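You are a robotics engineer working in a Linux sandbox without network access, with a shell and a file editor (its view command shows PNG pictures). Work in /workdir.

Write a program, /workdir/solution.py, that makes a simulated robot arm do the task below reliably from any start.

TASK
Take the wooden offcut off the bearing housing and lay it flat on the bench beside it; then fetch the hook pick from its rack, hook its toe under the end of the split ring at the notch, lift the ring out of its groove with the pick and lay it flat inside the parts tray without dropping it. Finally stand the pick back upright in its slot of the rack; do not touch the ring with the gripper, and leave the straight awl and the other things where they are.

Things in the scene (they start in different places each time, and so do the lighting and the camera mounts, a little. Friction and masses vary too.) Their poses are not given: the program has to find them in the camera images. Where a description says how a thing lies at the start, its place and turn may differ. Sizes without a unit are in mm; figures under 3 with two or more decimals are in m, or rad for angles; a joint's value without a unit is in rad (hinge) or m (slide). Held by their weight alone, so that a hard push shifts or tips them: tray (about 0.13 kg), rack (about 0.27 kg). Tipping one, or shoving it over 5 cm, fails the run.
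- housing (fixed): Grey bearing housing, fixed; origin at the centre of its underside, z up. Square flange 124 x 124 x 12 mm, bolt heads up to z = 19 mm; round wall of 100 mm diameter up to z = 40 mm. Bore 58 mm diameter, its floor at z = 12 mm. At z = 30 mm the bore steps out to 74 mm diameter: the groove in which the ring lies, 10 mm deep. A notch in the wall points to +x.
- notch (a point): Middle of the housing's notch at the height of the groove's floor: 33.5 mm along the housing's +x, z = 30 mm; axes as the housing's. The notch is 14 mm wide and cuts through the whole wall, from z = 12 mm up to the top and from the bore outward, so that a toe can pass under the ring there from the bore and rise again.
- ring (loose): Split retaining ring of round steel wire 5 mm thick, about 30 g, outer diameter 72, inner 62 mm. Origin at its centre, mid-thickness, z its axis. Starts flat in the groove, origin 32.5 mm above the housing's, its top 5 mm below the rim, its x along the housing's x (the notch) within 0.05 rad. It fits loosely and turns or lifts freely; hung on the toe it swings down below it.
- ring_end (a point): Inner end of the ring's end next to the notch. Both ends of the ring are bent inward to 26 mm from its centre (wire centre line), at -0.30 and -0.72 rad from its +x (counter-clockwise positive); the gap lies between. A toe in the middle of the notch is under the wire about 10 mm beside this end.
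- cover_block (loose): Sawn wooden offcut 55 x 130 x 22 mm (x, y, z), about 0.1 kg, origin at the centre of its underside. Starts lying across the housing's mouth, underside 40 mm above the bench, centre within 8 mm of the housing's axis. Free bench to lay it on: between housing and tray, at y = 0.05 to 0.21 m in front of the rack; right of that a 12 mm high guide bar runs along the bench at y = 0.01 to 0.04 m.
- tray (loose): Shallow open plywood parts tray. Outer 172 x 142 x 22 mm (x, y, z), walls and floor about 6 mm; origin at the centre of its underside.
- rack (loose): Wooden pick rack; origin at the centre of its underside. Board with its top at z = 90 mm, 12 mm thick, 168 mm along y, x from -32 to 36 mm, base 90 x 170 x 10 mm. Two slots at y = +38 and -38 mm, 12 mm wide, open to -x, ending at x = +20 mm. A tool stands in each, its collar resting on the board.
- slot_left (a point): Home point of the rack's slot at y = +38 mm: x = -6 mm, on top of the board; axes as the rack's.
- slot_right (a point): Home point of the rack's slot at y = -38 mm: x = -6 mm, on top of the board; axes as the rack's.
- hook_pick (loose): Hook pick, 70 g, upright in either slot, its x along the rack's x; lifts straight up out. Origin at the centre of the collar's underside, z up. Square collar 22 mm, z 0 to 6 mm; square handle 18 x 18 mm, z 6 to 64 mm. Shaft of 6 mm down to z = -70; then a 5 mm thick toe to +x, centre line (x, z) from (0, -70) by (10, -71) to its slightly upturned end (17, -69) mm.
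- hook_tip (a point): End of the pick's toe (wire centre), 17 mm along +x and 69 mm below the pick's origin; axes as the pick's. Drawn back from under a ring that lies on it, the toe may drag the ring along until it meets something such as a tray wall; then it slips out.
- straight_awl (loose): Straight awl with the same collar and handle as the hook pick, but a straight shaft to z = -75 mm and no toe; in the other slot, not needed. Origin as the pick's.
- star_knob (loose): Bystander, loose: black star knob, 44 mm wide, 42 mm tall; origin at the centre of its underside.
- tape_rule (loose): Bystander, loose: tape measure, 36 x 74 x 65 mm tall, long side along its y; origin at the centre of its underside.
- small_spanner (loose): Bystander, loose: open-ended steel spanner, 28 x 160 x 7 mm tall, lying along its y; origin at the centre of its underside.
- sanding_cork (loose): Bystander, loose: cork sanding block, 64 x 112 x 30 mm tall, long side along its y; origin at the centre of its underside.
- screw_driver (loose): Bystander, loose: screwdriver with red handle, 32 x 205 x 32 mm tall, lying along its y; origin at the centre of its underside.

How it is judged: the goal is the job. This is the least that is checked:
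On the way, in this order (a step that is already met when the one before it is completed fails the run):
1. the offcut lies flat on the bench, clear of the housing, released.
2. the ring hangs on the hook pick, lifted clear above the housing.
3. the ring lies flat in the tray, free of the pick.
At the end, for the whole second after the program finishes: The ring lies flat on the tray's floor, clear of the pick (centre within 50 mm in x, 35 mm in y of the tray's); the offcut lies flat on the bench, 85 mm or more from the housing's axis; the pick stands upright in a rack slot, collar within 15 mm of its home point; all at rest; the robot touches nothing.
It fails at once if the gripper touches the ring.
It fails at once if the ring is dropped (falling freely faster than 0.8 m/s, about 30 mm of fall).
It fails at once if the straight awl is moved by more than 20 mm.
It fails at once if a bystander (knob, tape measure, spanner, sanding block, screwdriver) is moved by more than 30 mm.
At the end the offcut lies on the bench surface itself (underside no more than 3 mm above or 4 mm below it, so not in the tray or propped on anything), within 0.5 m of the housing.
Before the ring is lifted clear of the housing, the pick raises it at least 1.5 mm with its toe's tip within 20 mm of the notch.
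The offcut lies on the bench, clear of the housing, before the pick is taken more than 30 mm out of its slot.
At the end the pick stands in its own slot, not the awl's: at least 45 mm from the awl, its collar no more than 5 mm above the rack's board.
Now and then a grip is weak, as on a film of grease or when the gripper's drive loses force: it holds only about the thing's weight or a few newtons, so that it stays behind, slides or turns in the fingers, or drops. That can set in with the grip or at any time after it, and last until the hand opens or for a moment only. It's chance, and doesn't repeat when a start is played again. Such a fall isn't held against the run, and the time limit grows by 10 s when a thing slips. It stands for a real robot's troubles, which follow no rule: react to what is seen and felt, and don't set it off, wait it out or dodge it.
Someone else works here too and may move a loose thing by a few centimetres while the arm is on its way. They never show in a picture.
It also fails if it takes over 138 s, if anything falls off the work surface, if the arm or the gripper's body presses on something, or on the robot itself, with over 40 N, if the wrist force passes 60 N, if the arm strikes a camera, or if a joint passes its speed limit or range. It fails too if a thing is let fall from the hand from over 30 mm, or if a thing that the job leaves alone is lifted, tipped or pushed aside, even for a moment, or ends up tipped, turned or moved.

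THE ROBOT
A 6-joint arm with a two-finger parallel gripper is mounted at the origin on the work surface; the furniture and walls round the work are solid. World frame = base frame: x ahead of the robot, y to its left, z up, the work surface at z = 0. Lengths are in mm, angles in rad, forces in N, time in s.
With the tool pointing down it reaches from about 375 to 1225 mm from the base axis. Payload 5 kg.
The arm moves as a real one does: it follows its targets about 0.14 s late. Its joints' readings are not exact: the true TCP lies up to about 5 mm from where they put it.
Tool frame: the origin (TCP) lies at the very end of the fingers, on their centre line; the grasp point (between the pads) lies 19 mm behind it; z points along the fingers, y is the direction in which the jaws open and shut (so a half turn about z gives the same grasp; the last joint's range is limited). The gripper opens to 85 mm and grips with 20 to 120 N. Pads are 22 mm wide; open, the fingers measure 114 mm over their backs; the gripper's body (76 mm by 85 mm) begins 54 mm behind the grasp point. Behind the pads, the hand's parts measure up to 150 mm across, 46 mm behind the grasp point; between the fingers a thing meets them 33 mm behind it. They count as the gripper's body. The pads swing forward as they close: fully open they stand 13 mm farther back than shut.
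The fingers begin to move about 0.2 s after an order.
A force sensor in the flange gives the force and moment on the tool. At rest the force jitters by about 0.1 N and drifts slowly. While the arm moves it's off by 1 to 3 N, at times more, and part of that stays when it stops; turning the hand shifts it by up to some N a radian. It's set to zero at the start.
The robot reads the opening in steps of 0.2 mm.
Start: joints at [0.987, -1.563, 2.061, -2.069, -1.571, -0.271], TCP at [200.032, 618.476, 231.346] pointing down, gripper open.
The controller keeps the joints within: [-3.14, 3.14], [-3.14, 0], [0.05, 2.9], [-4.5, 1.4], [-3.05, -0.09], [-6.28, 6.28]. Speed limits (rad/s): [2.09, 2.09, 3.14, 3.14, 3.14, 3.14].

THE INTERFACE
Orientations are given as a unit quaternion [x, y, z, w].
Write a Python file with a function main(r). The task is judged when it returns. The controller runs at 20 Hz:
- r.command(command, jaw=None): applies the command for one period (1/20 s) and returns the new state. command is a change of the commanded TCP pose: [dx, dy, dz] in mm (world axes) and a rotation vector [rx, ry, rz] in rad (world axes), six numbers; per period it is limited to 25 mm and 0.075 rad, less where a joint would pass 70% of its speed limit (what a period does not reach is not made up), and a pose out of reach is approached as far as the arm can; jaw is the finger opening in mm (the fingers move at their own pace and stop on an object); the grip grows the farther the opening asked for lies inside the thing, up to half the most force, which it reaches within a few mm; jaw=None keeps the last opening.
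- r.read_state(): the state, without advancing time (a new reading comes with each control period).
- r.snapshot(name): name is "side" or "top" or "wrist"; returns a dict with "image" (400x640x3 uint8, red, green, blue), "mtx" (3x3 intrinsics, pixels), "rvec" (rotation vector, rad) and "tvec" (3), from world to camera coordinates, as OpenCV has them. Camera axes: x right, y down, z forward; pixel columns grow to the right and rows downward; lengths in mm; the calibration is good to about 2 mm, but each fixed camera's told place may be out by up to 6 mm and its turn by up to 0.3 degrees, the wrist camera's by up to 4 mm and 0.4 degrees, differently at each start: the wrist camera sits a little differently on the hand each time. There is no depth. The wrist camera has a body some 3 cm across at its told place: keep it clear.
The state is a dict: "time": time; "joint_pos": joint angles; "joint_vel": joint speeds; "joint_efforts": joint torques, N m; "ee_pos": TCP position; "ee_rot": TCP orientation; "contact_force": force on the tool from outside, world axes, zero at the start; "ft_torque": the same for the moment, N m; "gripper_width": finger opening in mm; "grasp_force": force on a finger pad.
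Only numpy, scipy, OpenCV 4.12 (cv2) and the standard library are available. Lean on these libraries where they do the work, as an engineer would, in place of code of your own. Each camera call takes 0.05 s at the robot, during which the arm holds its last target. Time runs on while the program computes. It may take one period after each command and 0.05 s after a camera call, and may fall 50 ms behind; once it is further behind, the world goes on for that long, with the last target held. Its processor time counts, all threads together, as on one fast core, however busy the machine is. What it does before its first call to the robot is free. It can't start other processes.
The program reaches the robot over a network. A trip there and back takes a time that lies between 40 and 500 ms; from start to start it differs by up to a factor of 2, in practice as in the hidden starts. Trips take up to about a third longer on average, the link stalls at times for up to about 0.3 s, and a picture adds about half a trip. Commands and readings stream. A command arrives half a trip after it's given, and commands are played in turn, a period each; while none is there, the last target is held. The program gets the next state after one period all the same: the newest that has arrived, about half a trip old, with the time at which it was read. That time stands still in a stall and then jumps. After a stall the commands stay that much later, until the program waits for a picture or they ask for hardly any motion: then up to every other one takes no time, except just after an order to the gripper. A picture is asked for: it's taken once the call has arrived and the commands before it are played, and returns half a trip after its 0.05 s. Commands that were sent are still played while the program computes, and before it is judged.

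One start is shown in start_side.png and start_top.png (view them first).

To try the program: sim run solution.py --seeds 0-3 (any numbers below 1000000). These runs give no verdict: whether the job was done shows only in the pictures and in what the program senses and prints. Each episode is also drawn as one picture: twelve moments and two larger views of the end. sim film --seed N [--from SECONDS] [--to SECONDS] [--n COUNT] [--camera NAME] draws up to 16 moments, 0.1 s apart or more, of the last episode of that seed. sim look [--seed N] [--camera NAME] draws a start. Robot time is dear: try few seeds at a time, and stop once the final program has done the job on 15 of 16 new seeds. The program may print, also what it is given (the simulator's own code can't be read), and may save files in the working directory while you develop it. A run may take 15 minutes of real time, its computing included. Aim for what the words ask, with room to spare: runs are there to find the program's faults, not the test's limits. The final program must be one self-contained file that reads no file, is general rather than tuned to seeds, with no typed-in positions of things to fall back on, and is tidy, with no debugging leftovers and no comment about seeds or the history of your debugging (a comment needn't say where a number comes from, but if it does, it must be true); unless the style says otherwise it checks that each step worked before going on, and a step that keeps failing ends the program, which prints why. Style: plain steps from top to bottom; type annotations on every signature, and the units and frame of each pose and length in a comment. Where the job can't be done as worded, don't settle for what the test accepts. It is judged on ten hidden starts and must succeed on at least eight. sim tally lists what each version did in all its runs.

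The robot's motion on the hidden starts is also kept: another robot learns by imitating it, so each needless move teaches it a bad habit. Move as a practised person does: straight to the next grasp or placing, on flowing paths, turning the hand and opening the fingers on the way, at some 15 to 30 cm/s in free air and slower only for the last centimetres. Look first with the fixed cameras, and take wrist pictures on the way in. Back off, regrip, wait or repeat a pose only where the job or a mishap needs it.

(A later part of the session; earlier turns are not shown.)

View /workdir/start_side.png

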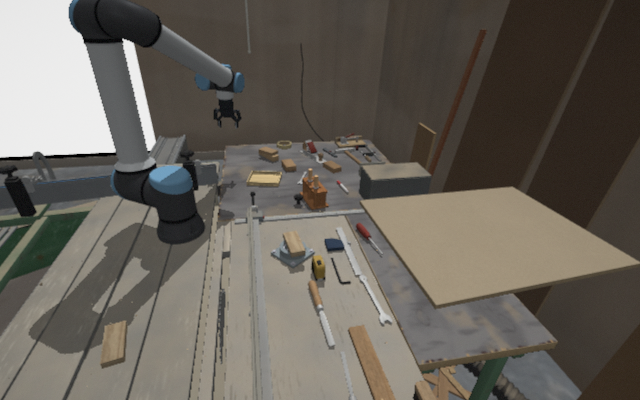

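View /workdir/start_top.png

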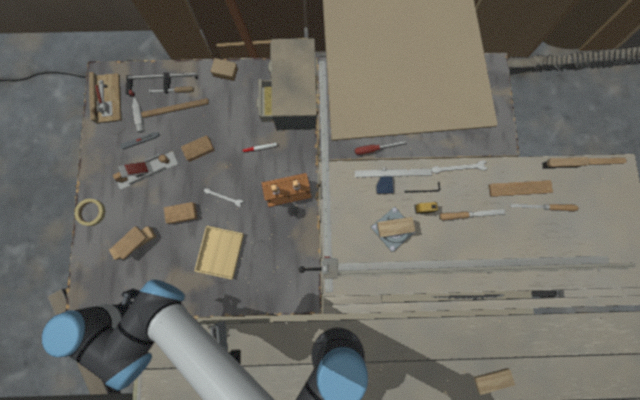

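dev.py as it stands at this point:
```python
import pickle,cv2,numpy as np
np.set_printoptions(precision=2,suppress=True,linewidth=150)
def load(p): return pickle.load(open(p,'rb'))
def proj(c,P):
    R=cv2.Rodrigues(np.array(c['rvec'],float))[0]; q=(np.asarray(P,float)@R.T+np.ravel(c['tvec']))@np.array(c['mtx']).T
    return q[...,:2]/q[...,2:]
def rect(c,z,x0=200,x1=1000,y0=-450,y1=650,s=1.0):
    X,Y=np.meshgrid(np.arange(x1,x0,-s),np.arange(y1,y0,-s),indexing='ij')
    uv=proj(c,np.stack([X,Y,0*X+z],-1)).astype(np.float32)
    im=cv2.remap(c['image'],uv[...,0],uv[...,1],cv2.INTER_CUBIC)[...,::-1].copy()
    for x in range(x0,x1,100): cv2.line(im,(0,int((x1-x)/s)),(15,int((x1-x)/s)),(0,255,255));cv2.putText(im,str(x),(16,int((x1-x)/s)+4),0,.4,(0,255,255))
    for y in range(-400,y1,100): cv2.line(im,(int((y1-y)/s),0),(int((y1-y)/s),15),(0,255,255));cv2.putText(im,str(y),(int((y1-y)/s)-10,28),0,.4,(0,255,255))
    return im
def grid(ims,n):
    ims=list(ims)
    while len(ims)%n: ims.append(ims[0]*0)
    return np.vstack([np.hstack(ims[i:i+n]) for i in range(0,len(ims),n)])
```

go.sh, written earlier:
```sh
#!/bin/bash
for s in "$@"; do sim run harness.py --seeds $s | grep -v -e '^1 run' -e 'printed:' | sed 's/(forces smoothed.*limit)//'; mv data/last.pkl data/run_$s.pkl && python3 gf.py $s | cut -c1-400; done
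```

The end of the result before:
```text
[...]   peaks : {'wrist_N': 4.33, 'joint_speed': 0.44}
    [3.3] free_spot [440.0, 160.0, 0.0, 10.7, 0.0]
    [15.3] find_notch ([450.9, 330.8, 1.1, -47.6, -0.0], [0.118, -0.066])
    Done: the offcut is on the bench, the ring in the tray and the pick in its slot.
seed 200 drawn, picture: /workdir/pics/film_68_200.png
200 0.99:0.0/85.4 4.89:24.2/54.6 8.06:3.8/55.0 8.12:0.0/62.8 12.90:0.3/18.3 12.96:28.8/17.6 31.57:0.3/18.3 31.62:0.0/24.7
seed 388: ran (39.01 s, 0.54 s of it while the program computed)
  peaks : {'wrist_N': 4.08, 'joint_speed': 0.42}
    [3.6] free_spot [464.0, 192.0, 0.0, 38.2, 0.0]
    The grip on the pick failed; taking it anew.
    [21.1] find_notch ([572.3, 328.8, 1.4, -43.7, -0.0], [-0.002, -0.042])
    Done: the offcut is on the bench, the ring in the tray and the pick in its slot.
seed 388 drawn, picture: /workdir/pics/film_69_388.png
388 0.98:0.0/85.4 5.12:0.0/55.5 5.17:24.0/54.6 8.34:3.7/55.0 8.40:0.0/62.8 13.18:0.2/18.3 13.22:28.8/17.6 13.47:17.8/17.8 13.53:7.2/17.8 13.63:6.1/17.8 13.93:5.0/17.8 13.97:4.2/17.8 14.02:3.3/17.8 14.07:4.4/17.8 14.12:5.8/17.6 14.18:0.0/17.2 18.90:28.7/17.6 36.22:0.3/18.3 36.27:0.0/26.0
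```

```bash
cd /workdir && awk 'length>120' solution.py; md5sum solution.py; sim run solution.py --seeds 500-507 | sed 's/(forces smoothed.*limit)//'
```

```text
6ed820904e497aeaad9363485e206d9d  solution.py
seed 500: ran (41.17 s, 0.39 s of it while the program computed)
  peaks : {'wrist_N': 4.87, 'joint_speed': 0.6}; upsets: ['tray was moved 22 mm at 9.3 s']
  printed:
    Done: the offcut is on the bench, the ring in the tray and the pick in its slot.
seed 501: ran (37.86 s, 0.4 s of it while the program computed)
  peaks : {'wrist_N': 4.11, 'joint_speed': 0.42}
  printed:
    Done: the offcut is on the bench, the ring in the tray and the pick in its slot.
seed 502: ran (39.4 s, 0.4 s of it while the program computed)
  peaks : {'wrist_N': 4.48, 'joint_speed': 0.4}; upsets: ['tray was moved 20 mm at 2.4 s']
  printed:
    Done: the offcut is on the bench, the ring in the tray and the pick in its slot.
seed 503: ran (40.03 s, 0.4 s of it while the program computed)
  peaks : {'wrist_N': 4.76, 'joint_speed': 0.58}
  printed:
    Done: the offcut is on the bench, the ring in the tray and the pick in its slot.
seed 504: ran (54.01 s, 0.52 s of it while the program computed)
  peaks : {'wrist_N': 4.36, 'joint_speed': 0.42}
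  printed:
    The grip on the pick failed; taking it anew.
    The grip on the pick failed; taking it anew.
    Done: the offcut is on the bench, the ring in the tray and the pick in its slot.
seed 505: ran (46.52 s, 0.53 s of it while the program computed)
  peaks : {'wrist_N': 4.72, 'joint_speed': 0.55}
  printed:
    The grip on the pick failed; taking it anew.
    Done: the offcut is on the bench, the ring in the tray and the pick in its slot.
seed 506: ran (35.98 s, 0.38 s of it while the program computed)
  peaks : {'wrist_N': 5.1, 'joint_speed': 0.44}; upsets: ['tray was moved 34 mm at 23.6 s']
  printed:
    Done: the offcut is on the bench, the ring in the tray and the pick in its slot.
seed 507: ran (34.65 s, 0.49 s of it while the program computed)
  peaks : {'wrist_N': 3.86, 'joint_speed': 0.42}
  printed:
    Done: the offcut is on the bench, the ring in the tray and the pick in its slot.
seed 500 drawn, picture: /workdir/pics/film_77_500.png
seed 501 drawn, picture: /workdir/pics/film_77_501.png
seed 502 drawn, picture: /workdir/pics/film_77_502.png
seed 503 drawn, picture: /workdir/pics/film_77_503.png
seed 504 drawn, picture: /workdir/pics/film_77_504.png
seed 505 drawn, picture: /workdir/pics/film_77_505.png
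seed 506 drawn, picture: /workdir/pics/film_77_506.png
seed 507 drawn, picture: /workdir/pics/film_77_507.png
8 run
```

```bash
cd /workdir && sim run solution.py --seeds 508-515 | sed 's/(forces smoothed.*limit)//'
```

View /workdir/pics/film_77_504.png

```text
seed 508: ran (35.13 s, 0.42 s of it while the program computed)
  peaks : {'wrist_N': 4.83, 'joint_speed': 0.41}; upsets: ['tray was moved 34 mm at 8.6 s']
  printed:
    Done: the offcut is on the bench, the ring in the tray and the pick in its slot.
seed 509: ran (42.68 s, 0.38 s of it while the program computed)
  peaks : {'wrist_N': 4.9, 'joint_speed': 0.39}
  printed:
    The grip on the pick failed; taking it anew.
    Done: the offcut is on the bench, the ring in the tray and the pick in its slot.
seed 510: ran (35.93 s, 0.4 s of it while the program computed)
  peaks : {'wrist_N': 3.74, 'joint_speed': 0.39}
  printed:
    Done: the offcut is on the bench, the ring in the tray and the pick in its slot.
seed 511: ran (54.92 s, 0.45 s of it while the program computed)
  peaks : {'wrist_N': 32.07, 'joint_speed': 0.44}
  printed:
    The grip on the pick failed; taking it anew.
    The grip on the pick failed; taking it anew.
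    Done: the offcut is on the bench, the ring in the tray and the pick in its slot.
seed 512: ran (33.38 s, 0.43 s of it while the program computed)
  peaks : {'wrist_N': 4.45, 'joint_speed': 0.44}
  printed:
    Done: the offcut is on the bench, the ring in the tray and the pick in its slot.
seed 513: ran (36.01 s, 0.42 s of it while the program computed)
  peaks : {'wrist_N': 4.84, 'joint_speed': 0.41}; upsets: ['tray was moved 31 mm at 8.7 s']
  printed:
    Done: the offcut is on the bench, the ring in the tray and the pick in its slot.
seed 514: ran (37.41 s, 0.47 s of it while the program computed)
  peaks : {'wrist_N': 4.56, 'joint_speed': 0.43}
  printed:
    Done: the offcut is on the bench, the ring in the tray and the pick in its slot.
seed 515: ran (36.68 s, 0.42 s of it while the program computed)
  peaks : {'wrist_N': 13.71, 'joint_speed': 0.42}
  printed:
    Done: the offcut is on the bench, the ring in the tray and the pick in its slot.
seed 508 drawn, picture: /workdir/pics/film_85_508.png
seed 509 drawn, picture: /workdir/pics/film_85_509.png
seed 510 drawn, picture: /workdir/pics/film_85_510.png
seed 511 drawn, picture: /workdir/pics/film_85_511.png
seed 512 drawn, picture: /workdir/pics/film_85_512.png
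seed 513 drawn, picture: /workdir/pics/film_85_513.png
seed 514 drawn, picture: /workdir/pics/film_85_514.png
seed 515 drawn, picture: /workdir/pics/film_85_515.png
8 run
```

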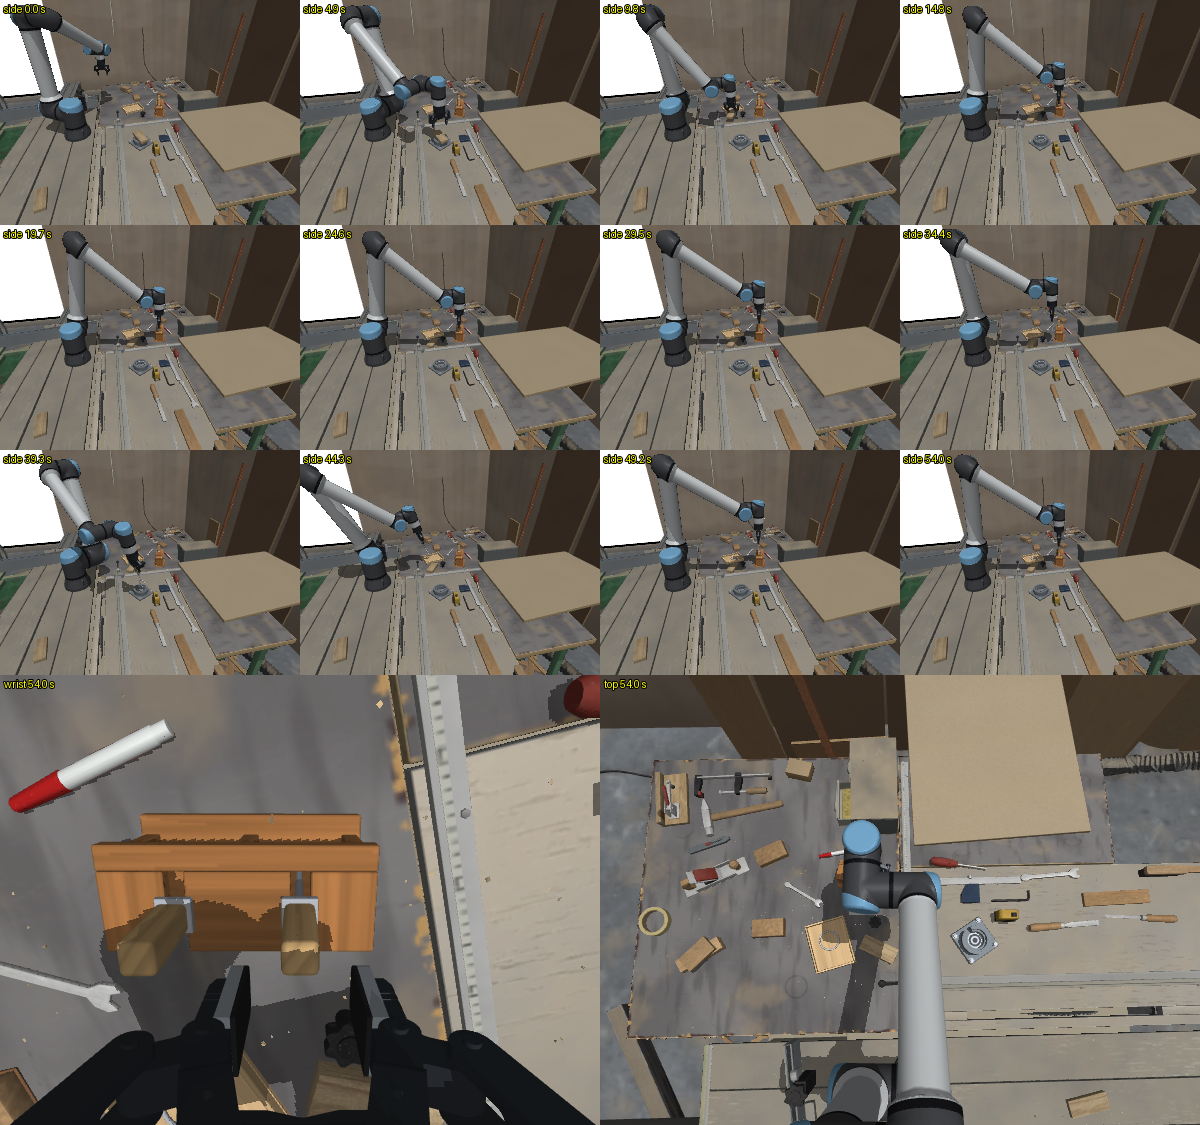

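```bash
cd /workdir && sim film --seed 504 --from 14 --to 33 --n 16 --camera wrist; sim film --seed 511 --from 12 --to 35 --n 16 --camera wrist; sim film --seed 505 --from 13 --to 25 --n 16 --camera wrist; sim film --seed 509 --from 12 --to 24 --n 16 --camera wrist
```

```text
picture: /workdir/pics/part_7_504.png
picture: /workdir/pics/part_8_511.png
picture: /workdir/pics/part_9_505.png
picture: /workdir/pics/part_10_509.png
```

View /workdir/pics/part_7_504.png

View /workdir/pics/part_8_511.png

View /workdir/pics/part_9_505.png

View /workdir/pics/part_10_509.png

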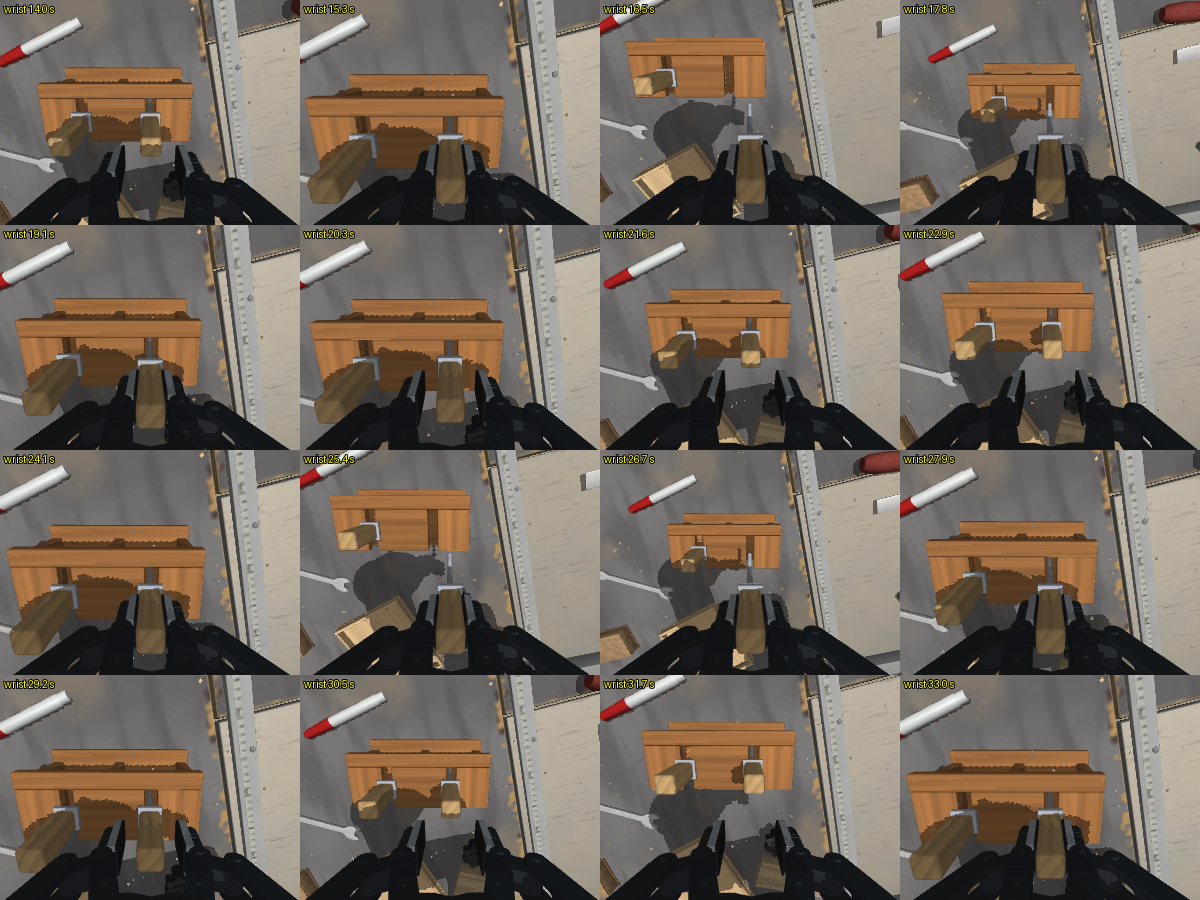

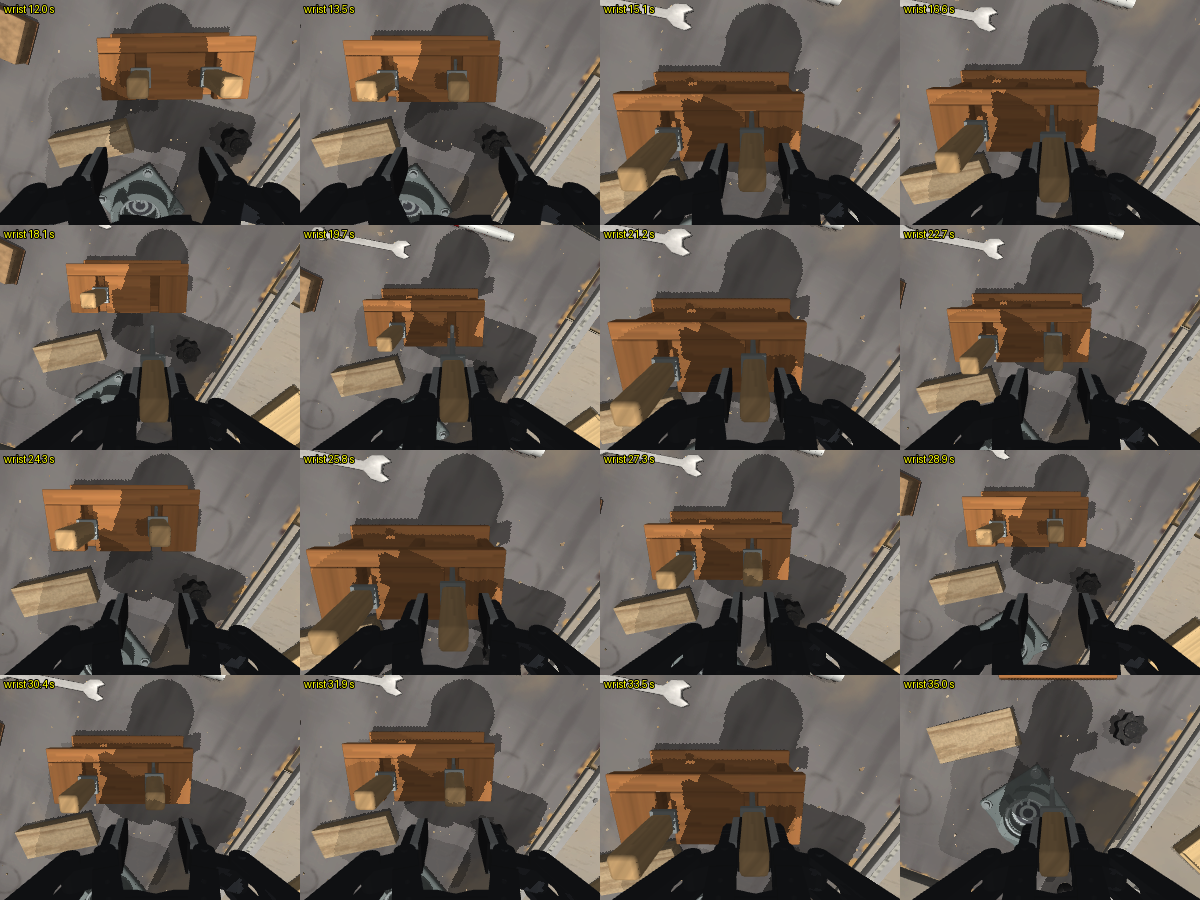

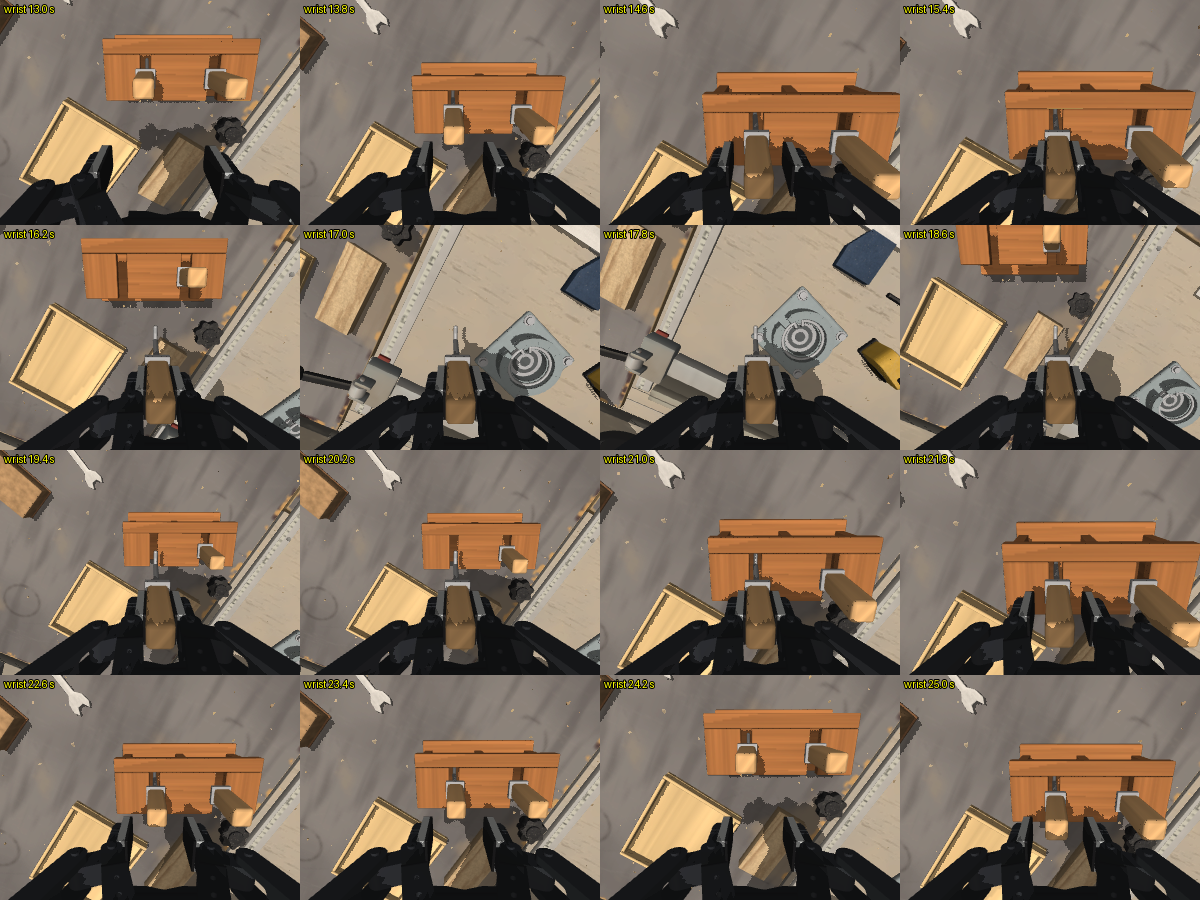

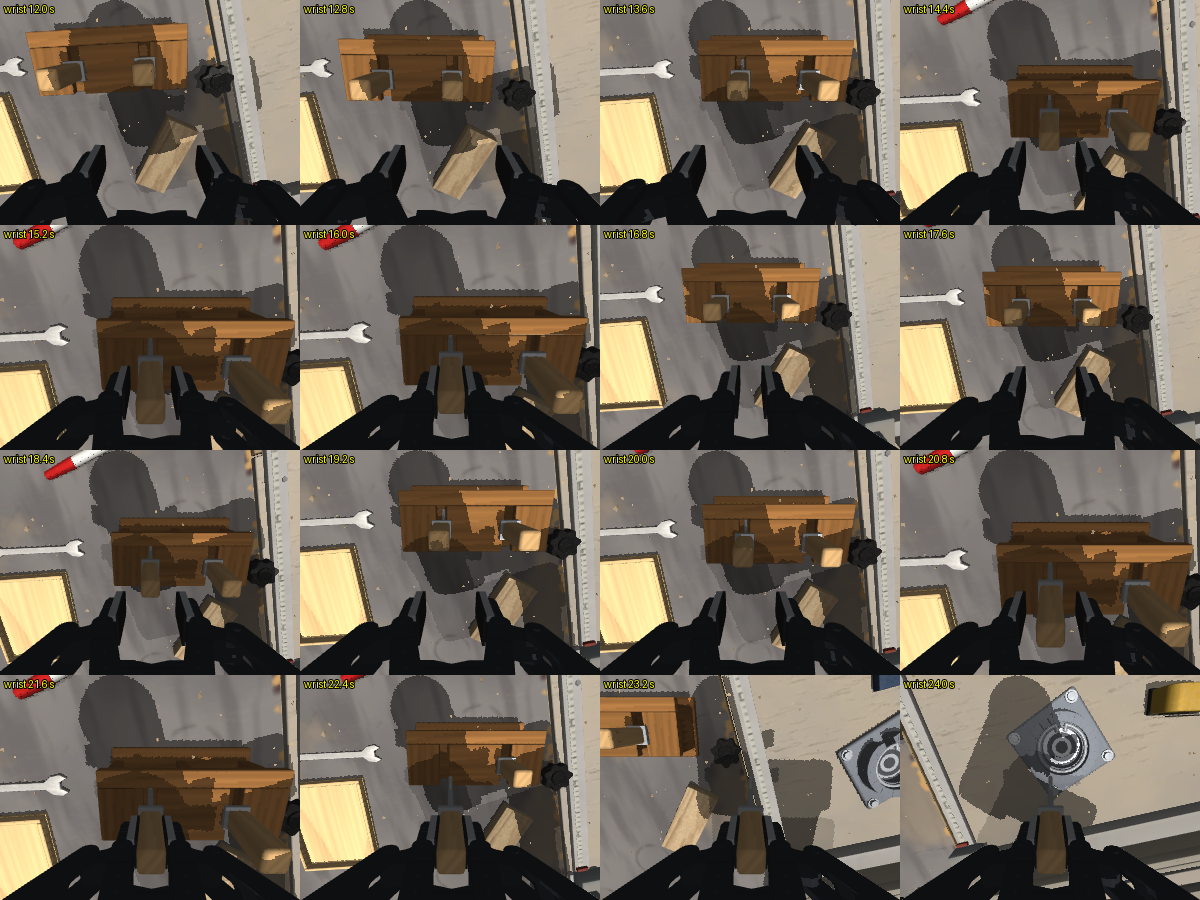

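```bash
cd /workdir && sim film --seed 511 --from 19.6 --to 21.4 --n 12 --camera wrist; sim film --seed 515 --from 4 --to 11 --n 16 --camera wrist; ./go.sh 504 505 515
```

```text
picture: /workdir/pics/part_11_511.png
picture: /workdir/pics/part_12_515.png
seed 504: ran (36.16 s, 0.49 s of it while the program computed)
  peaks : {'wrist_N': 4.35, 'joint_speed': 0.42}
    [5.2] free_spot [428.0, 132.0, 0.0, 63.8, 0.0]
    [18.0] find_notch ([451.8, -209.7, 1.1, 32.1, -0.0], [0.032, -0.034])
    Done: the offcut is on the bench, the ring in the tray and the pick in its slot.
seed 504 drawn, picture: /workdir/pics/film_86_504.png
504 1.07:0.0/85.4 6.85:24.1/54.6 10.72:0.0/59.1 14.86:24.8/17.6 14.88:28.7/17.6 33.31:0.3/18.3 33.38:0.0/28.4
seed 505: ran (35.39 s, 0.56 s of it while the program computed)
  peaks : {'wrist_N': 4.51, 'joint_speed': 0.55}
    [5.0] free_spot [428.0, 120.0, 0.0, -3.6, 0.0]
    [17.9] find_notch ([460.3, -189.5, 0.6, 74.3, -0.0], [0.056, -0.062])
    Done: the offcut is on the bench, the ring in the tray and the pick in its slot.
seed 505 drawn, picture: /workdir/pics/film_87_505.png
505 0.99:0.0/85.4 6.50:0.0/55.5 6.55:24.2/54.6 10.21:0.0/57.0 14.83:27.8/17.6 32.68:0.0/19.1
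seed 515: ran (36.66 s, 0.52 s of it while the program computed)
  peaks : {'wrist_N': 4.57, 'joint_speed': 0.42}
    [4.9] free_spot [416.0, 204.0, 0.0, -47.6, 0.0]
    [18.2] find_notch ([487.2, -167.8, 1.0, 65.8, -0.0], [0.036, -0.034])
    Done: the offcut is on the bench, the ring in the tray and the pick in its slot.
seed 515 drawn, picture: /workdir/pics/film_88_515.png
515 0.99:0.0/85.4 6.49:23.4/54.6 10.42:0.0/55.9 15.35:24.9/17.6 15.40:28.8/17.6 33.96:0.0/20.0
```

View /workdir/pics/part_11_511.png

View /workdir/pics/part_12_515.png

```bash
cd /workdir && python3 - <<'E'
from dev import *
for n,(tag,ks) in enumerate(((77,range(500,508)),(85,range(508,516)))):
    ims=[]
    for k in ks:
        im=cv2.imread(f'pics/film_{tag}_{k}.png')
        w=cv2.resize(im[675:1125,:600],(400,300),interpolation=cv2.INTER_AREA); t=cv2.resize(im[835:1035,730:1060],(495,300),interpolation=cv2.INTER_CUBIC)
        x=np.hstack([w,t]);cv2.putText(x,str(k),(410,25),0,.8,(0,255,255),2);ims.append(x)
    cv2.imwrite(f'm{n}.png',grid(ims,2))
E
```

View /workdir/m0.png

View /workdir/m1.png

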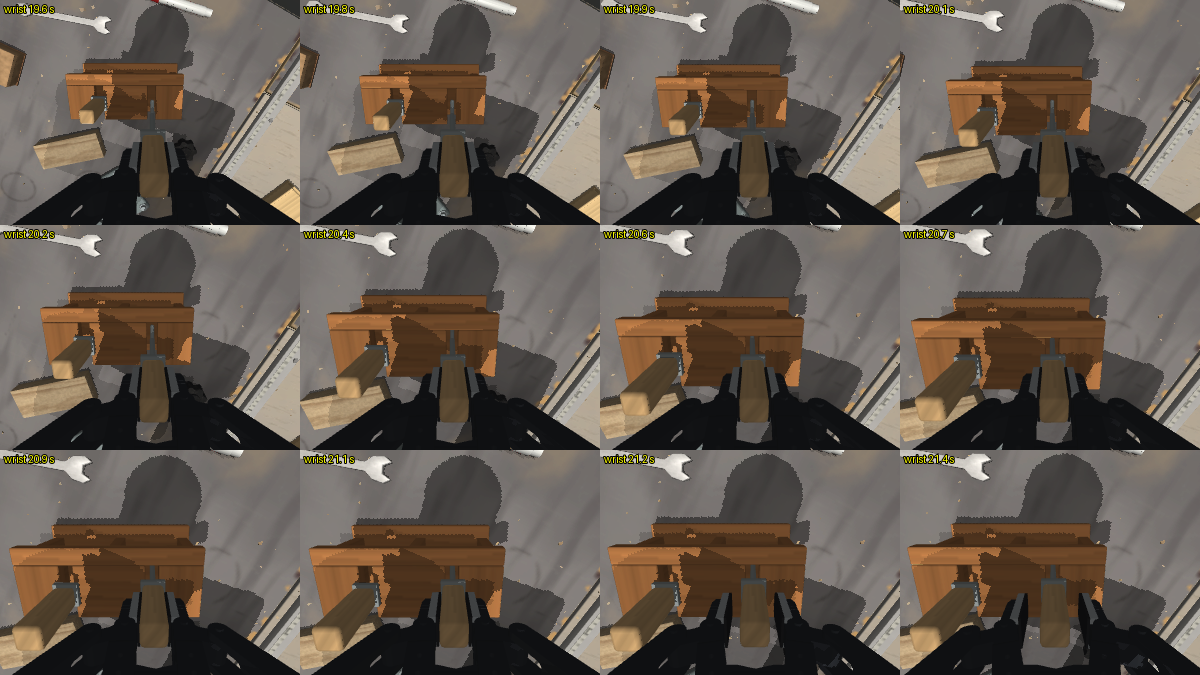

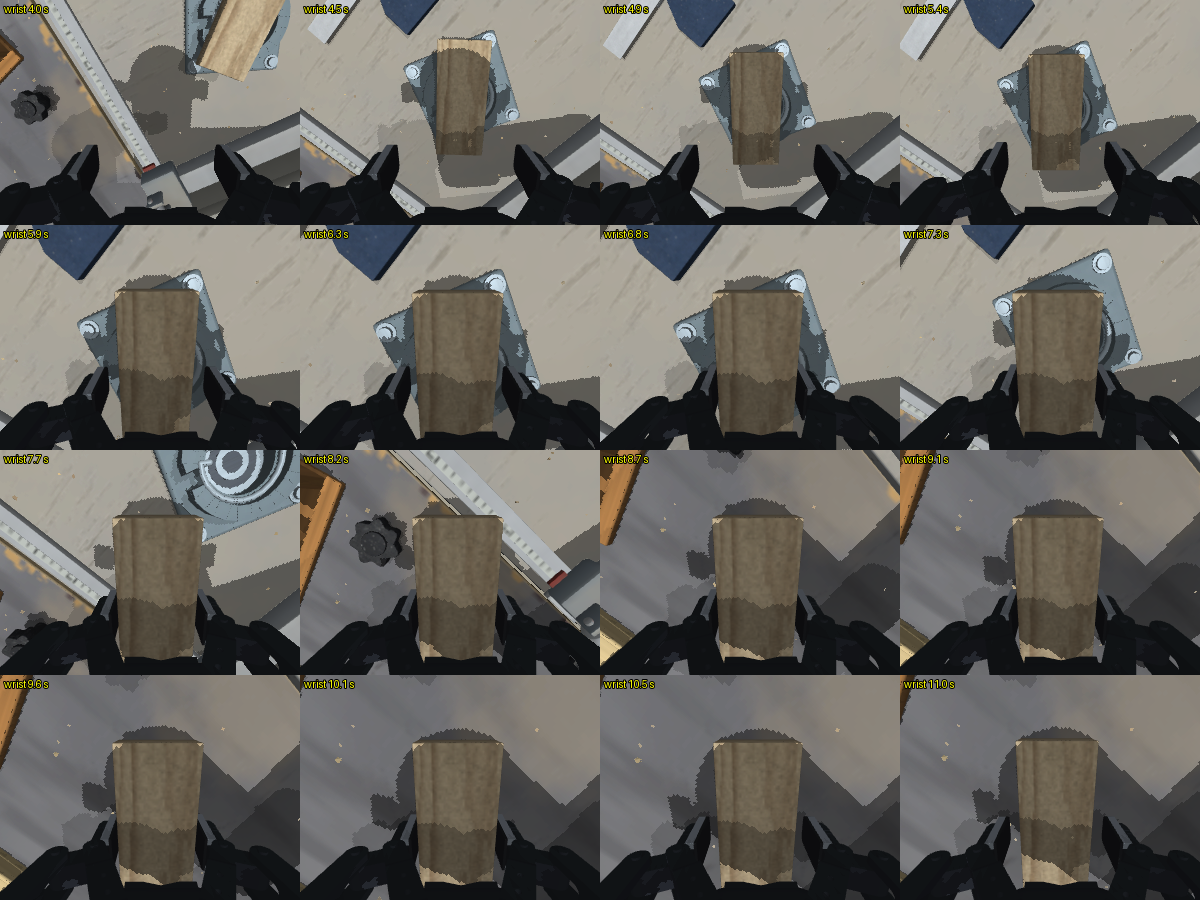

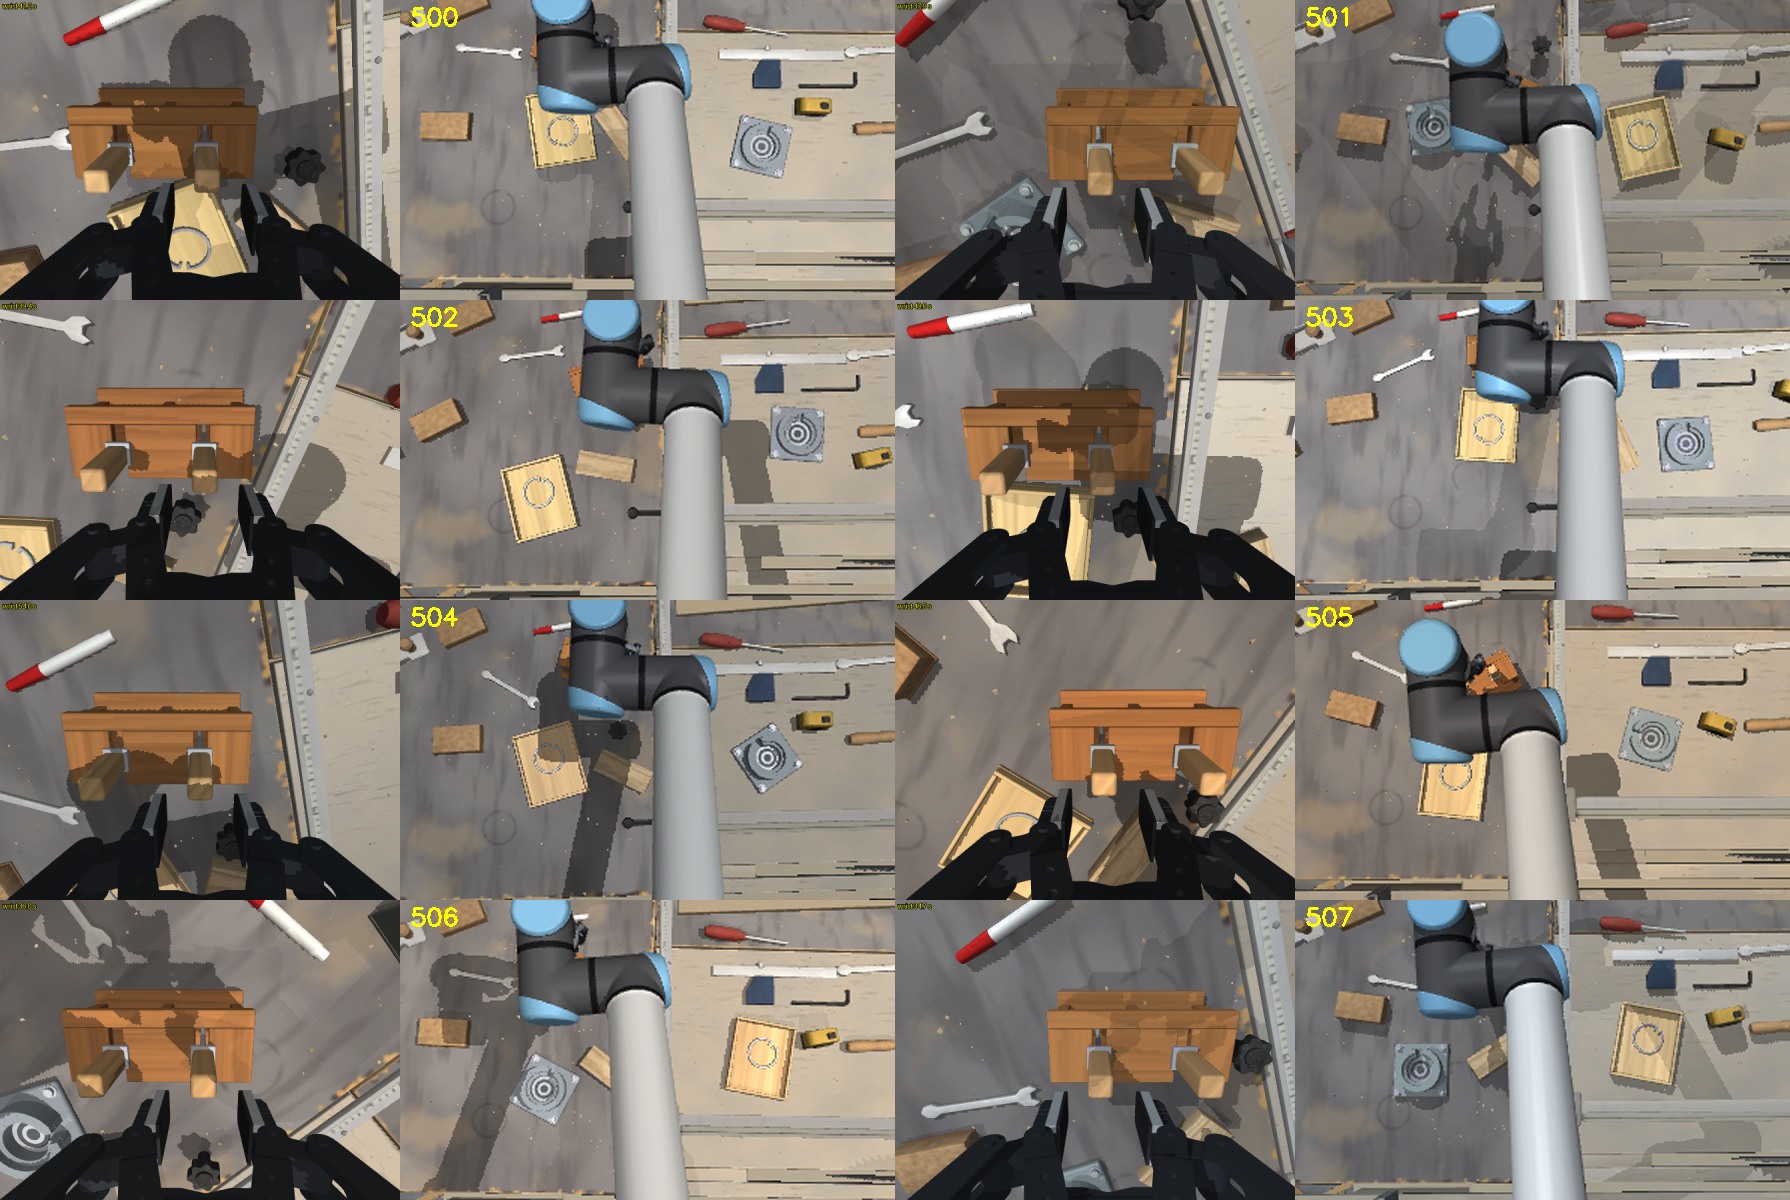

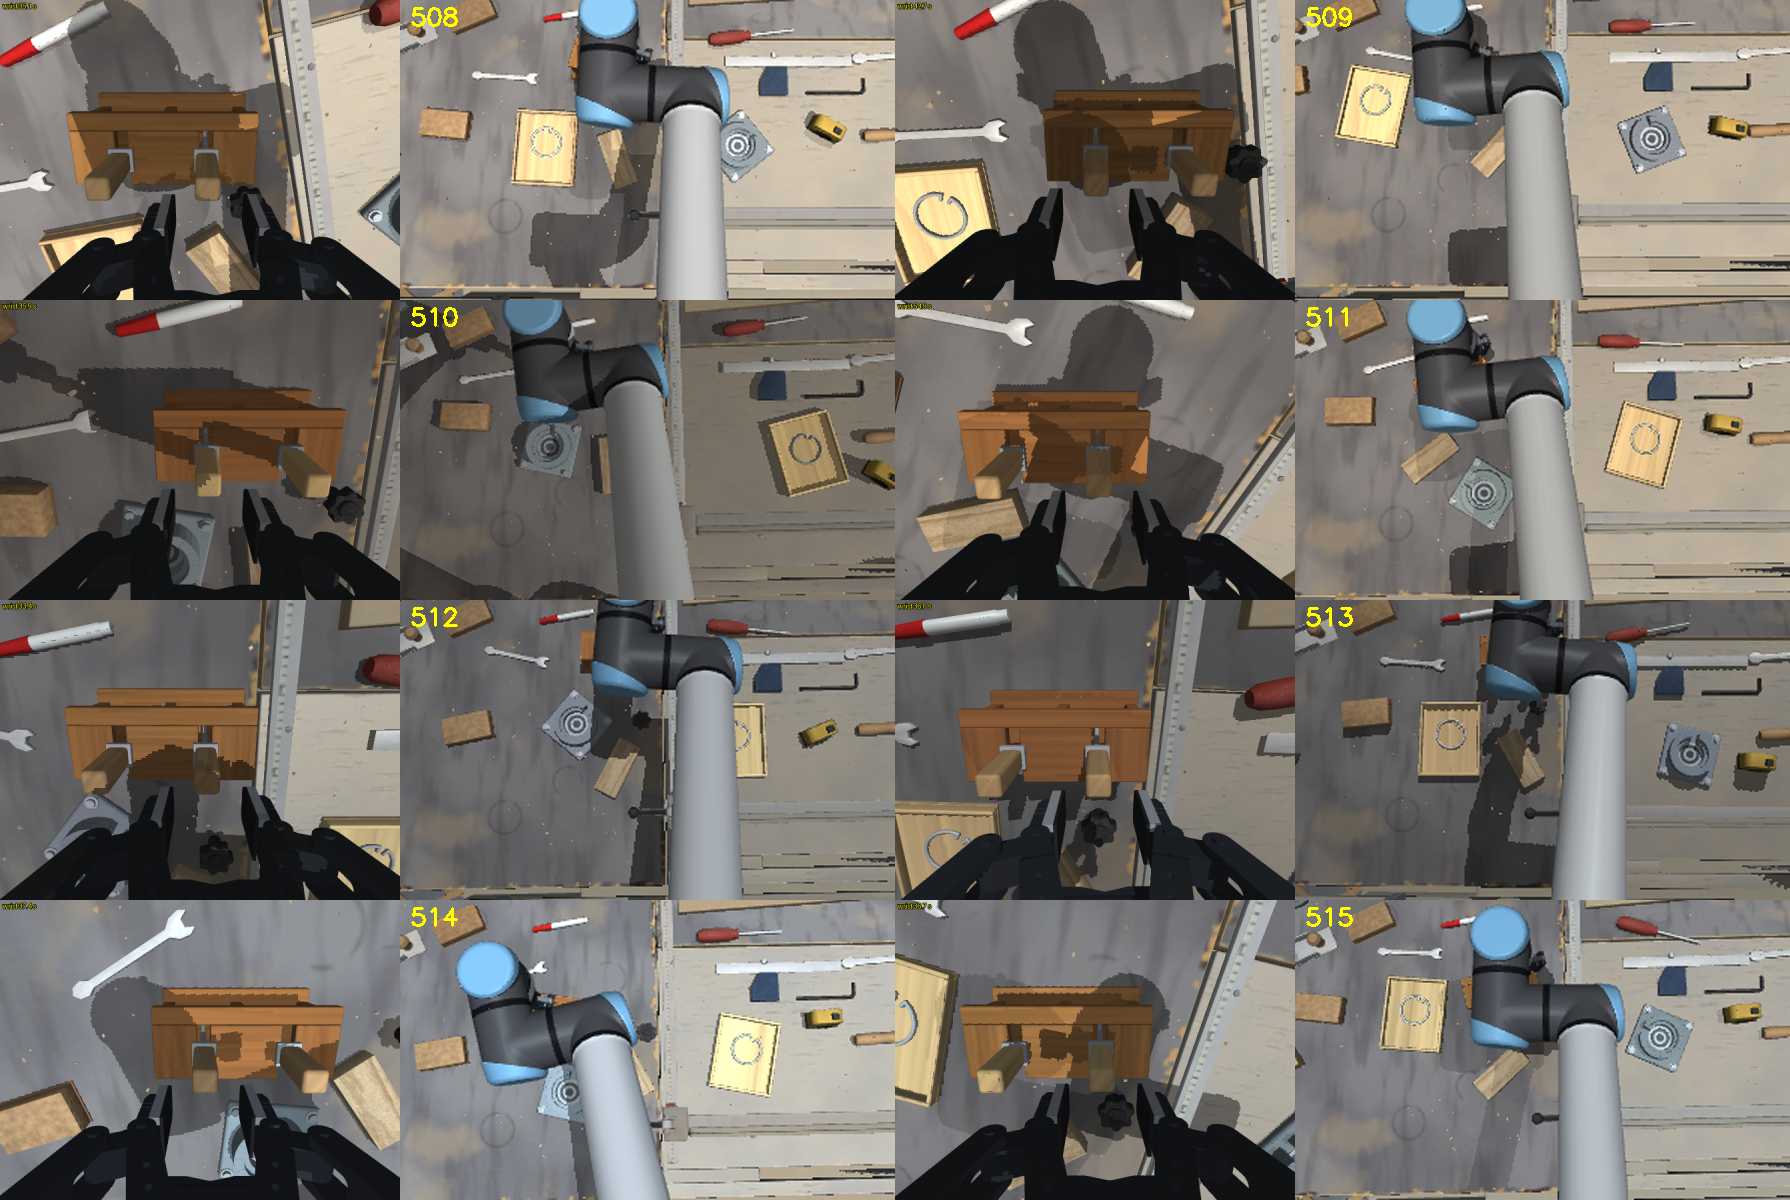

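```bash
cd /workdir && sim film --seed 511 --from 25.8 --to 32.5 --n 16 --camera wrist; md5sum solution.py; grep -n -i -E "seed|DBG|todo" solution.py; sim tally | tail -15
```

View /workdir/pics/part_13_511.png

```text
picture: /workdir/pics/part_13_511.png
6ed820904e497aeaad9363485e206d9d  solution.py
version 1, grab.py: 1 runs, on seeds 0; peak wrist force 0 N, highest fall 0 mm, largest shift of a thing to be left alone 0 mm
version 2, explore.py: 1 runs, on seeds 0; peak wrist force 18 N, highest fall 0 mm, largest shift of a thing to be left alone 0 mm
version 3, grab.py: 23 runs, on seeds 1-23; peak wrist force 0 N, highest fall 0 mm, largest shift of a thing to be left alone 0 mm
version 4, harness.py: 7 runs, on seeds 0-6; peak wrist force 69 N, highest fall 1 mm, largest shift of a thing to be left alone 0 mm
version 5, harness.py: 2 runs, on seeds 4; peak wrist force 61 N, highest fall 0 mm, largest shift of a thing to be left alone 0 mm
version 6, harness.py: 4 runs, on seeds 3-4,7-8; peak wrist force 4 N, highest fall 1 mm, largest shift of a thing to be left alone 0 mm
version 7, harness.py: 20 runs, on seeds 9-27; peak wrist force 61 N, highest fall 52 mm, largest shift of a thing to be left alone 0 mm
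version 8, harness.py: 2 runs, on seeds 28-29; peak wrist force 14 N, highest fall 86 mm, largest shift of a thing to be left alone 0 mm
version 9, harness.py: 8 runs, on seeds 30-31,200,388,504-505,515; peak wrist force 6 N, highest fall 13 mm, largest shift of a thing to be left alone 0 mm
version 10, solution.py: 4 runs, on seeds 200-203; peak wrist force 4 N, highest fall 1 mm, largest shift of a thing to be left alone 0 mm
version 11, solution.py as it stands: 16 runs, on seeds 500-515; peak wrist force 32 N, highest fall 1 mm, largest shift of a thing to be left alone 0 mm
```

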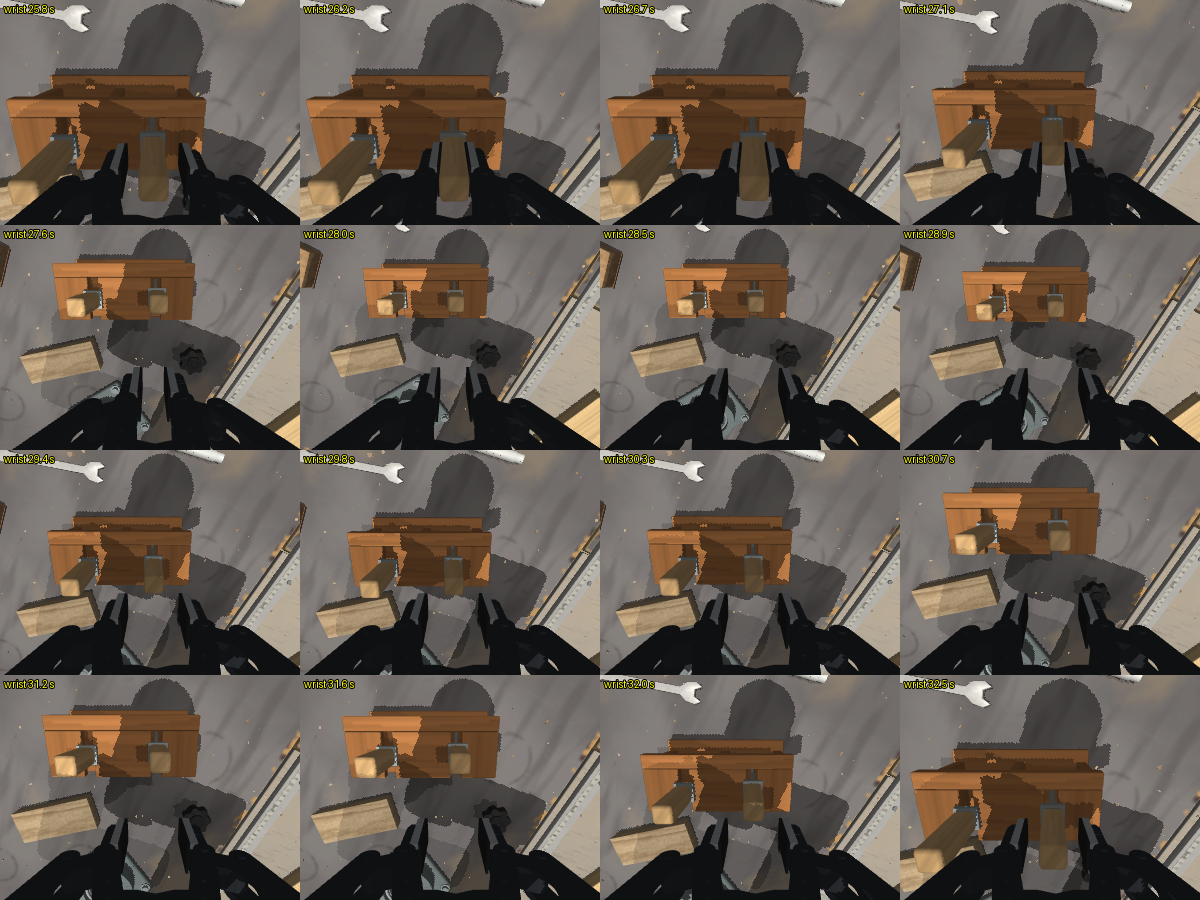

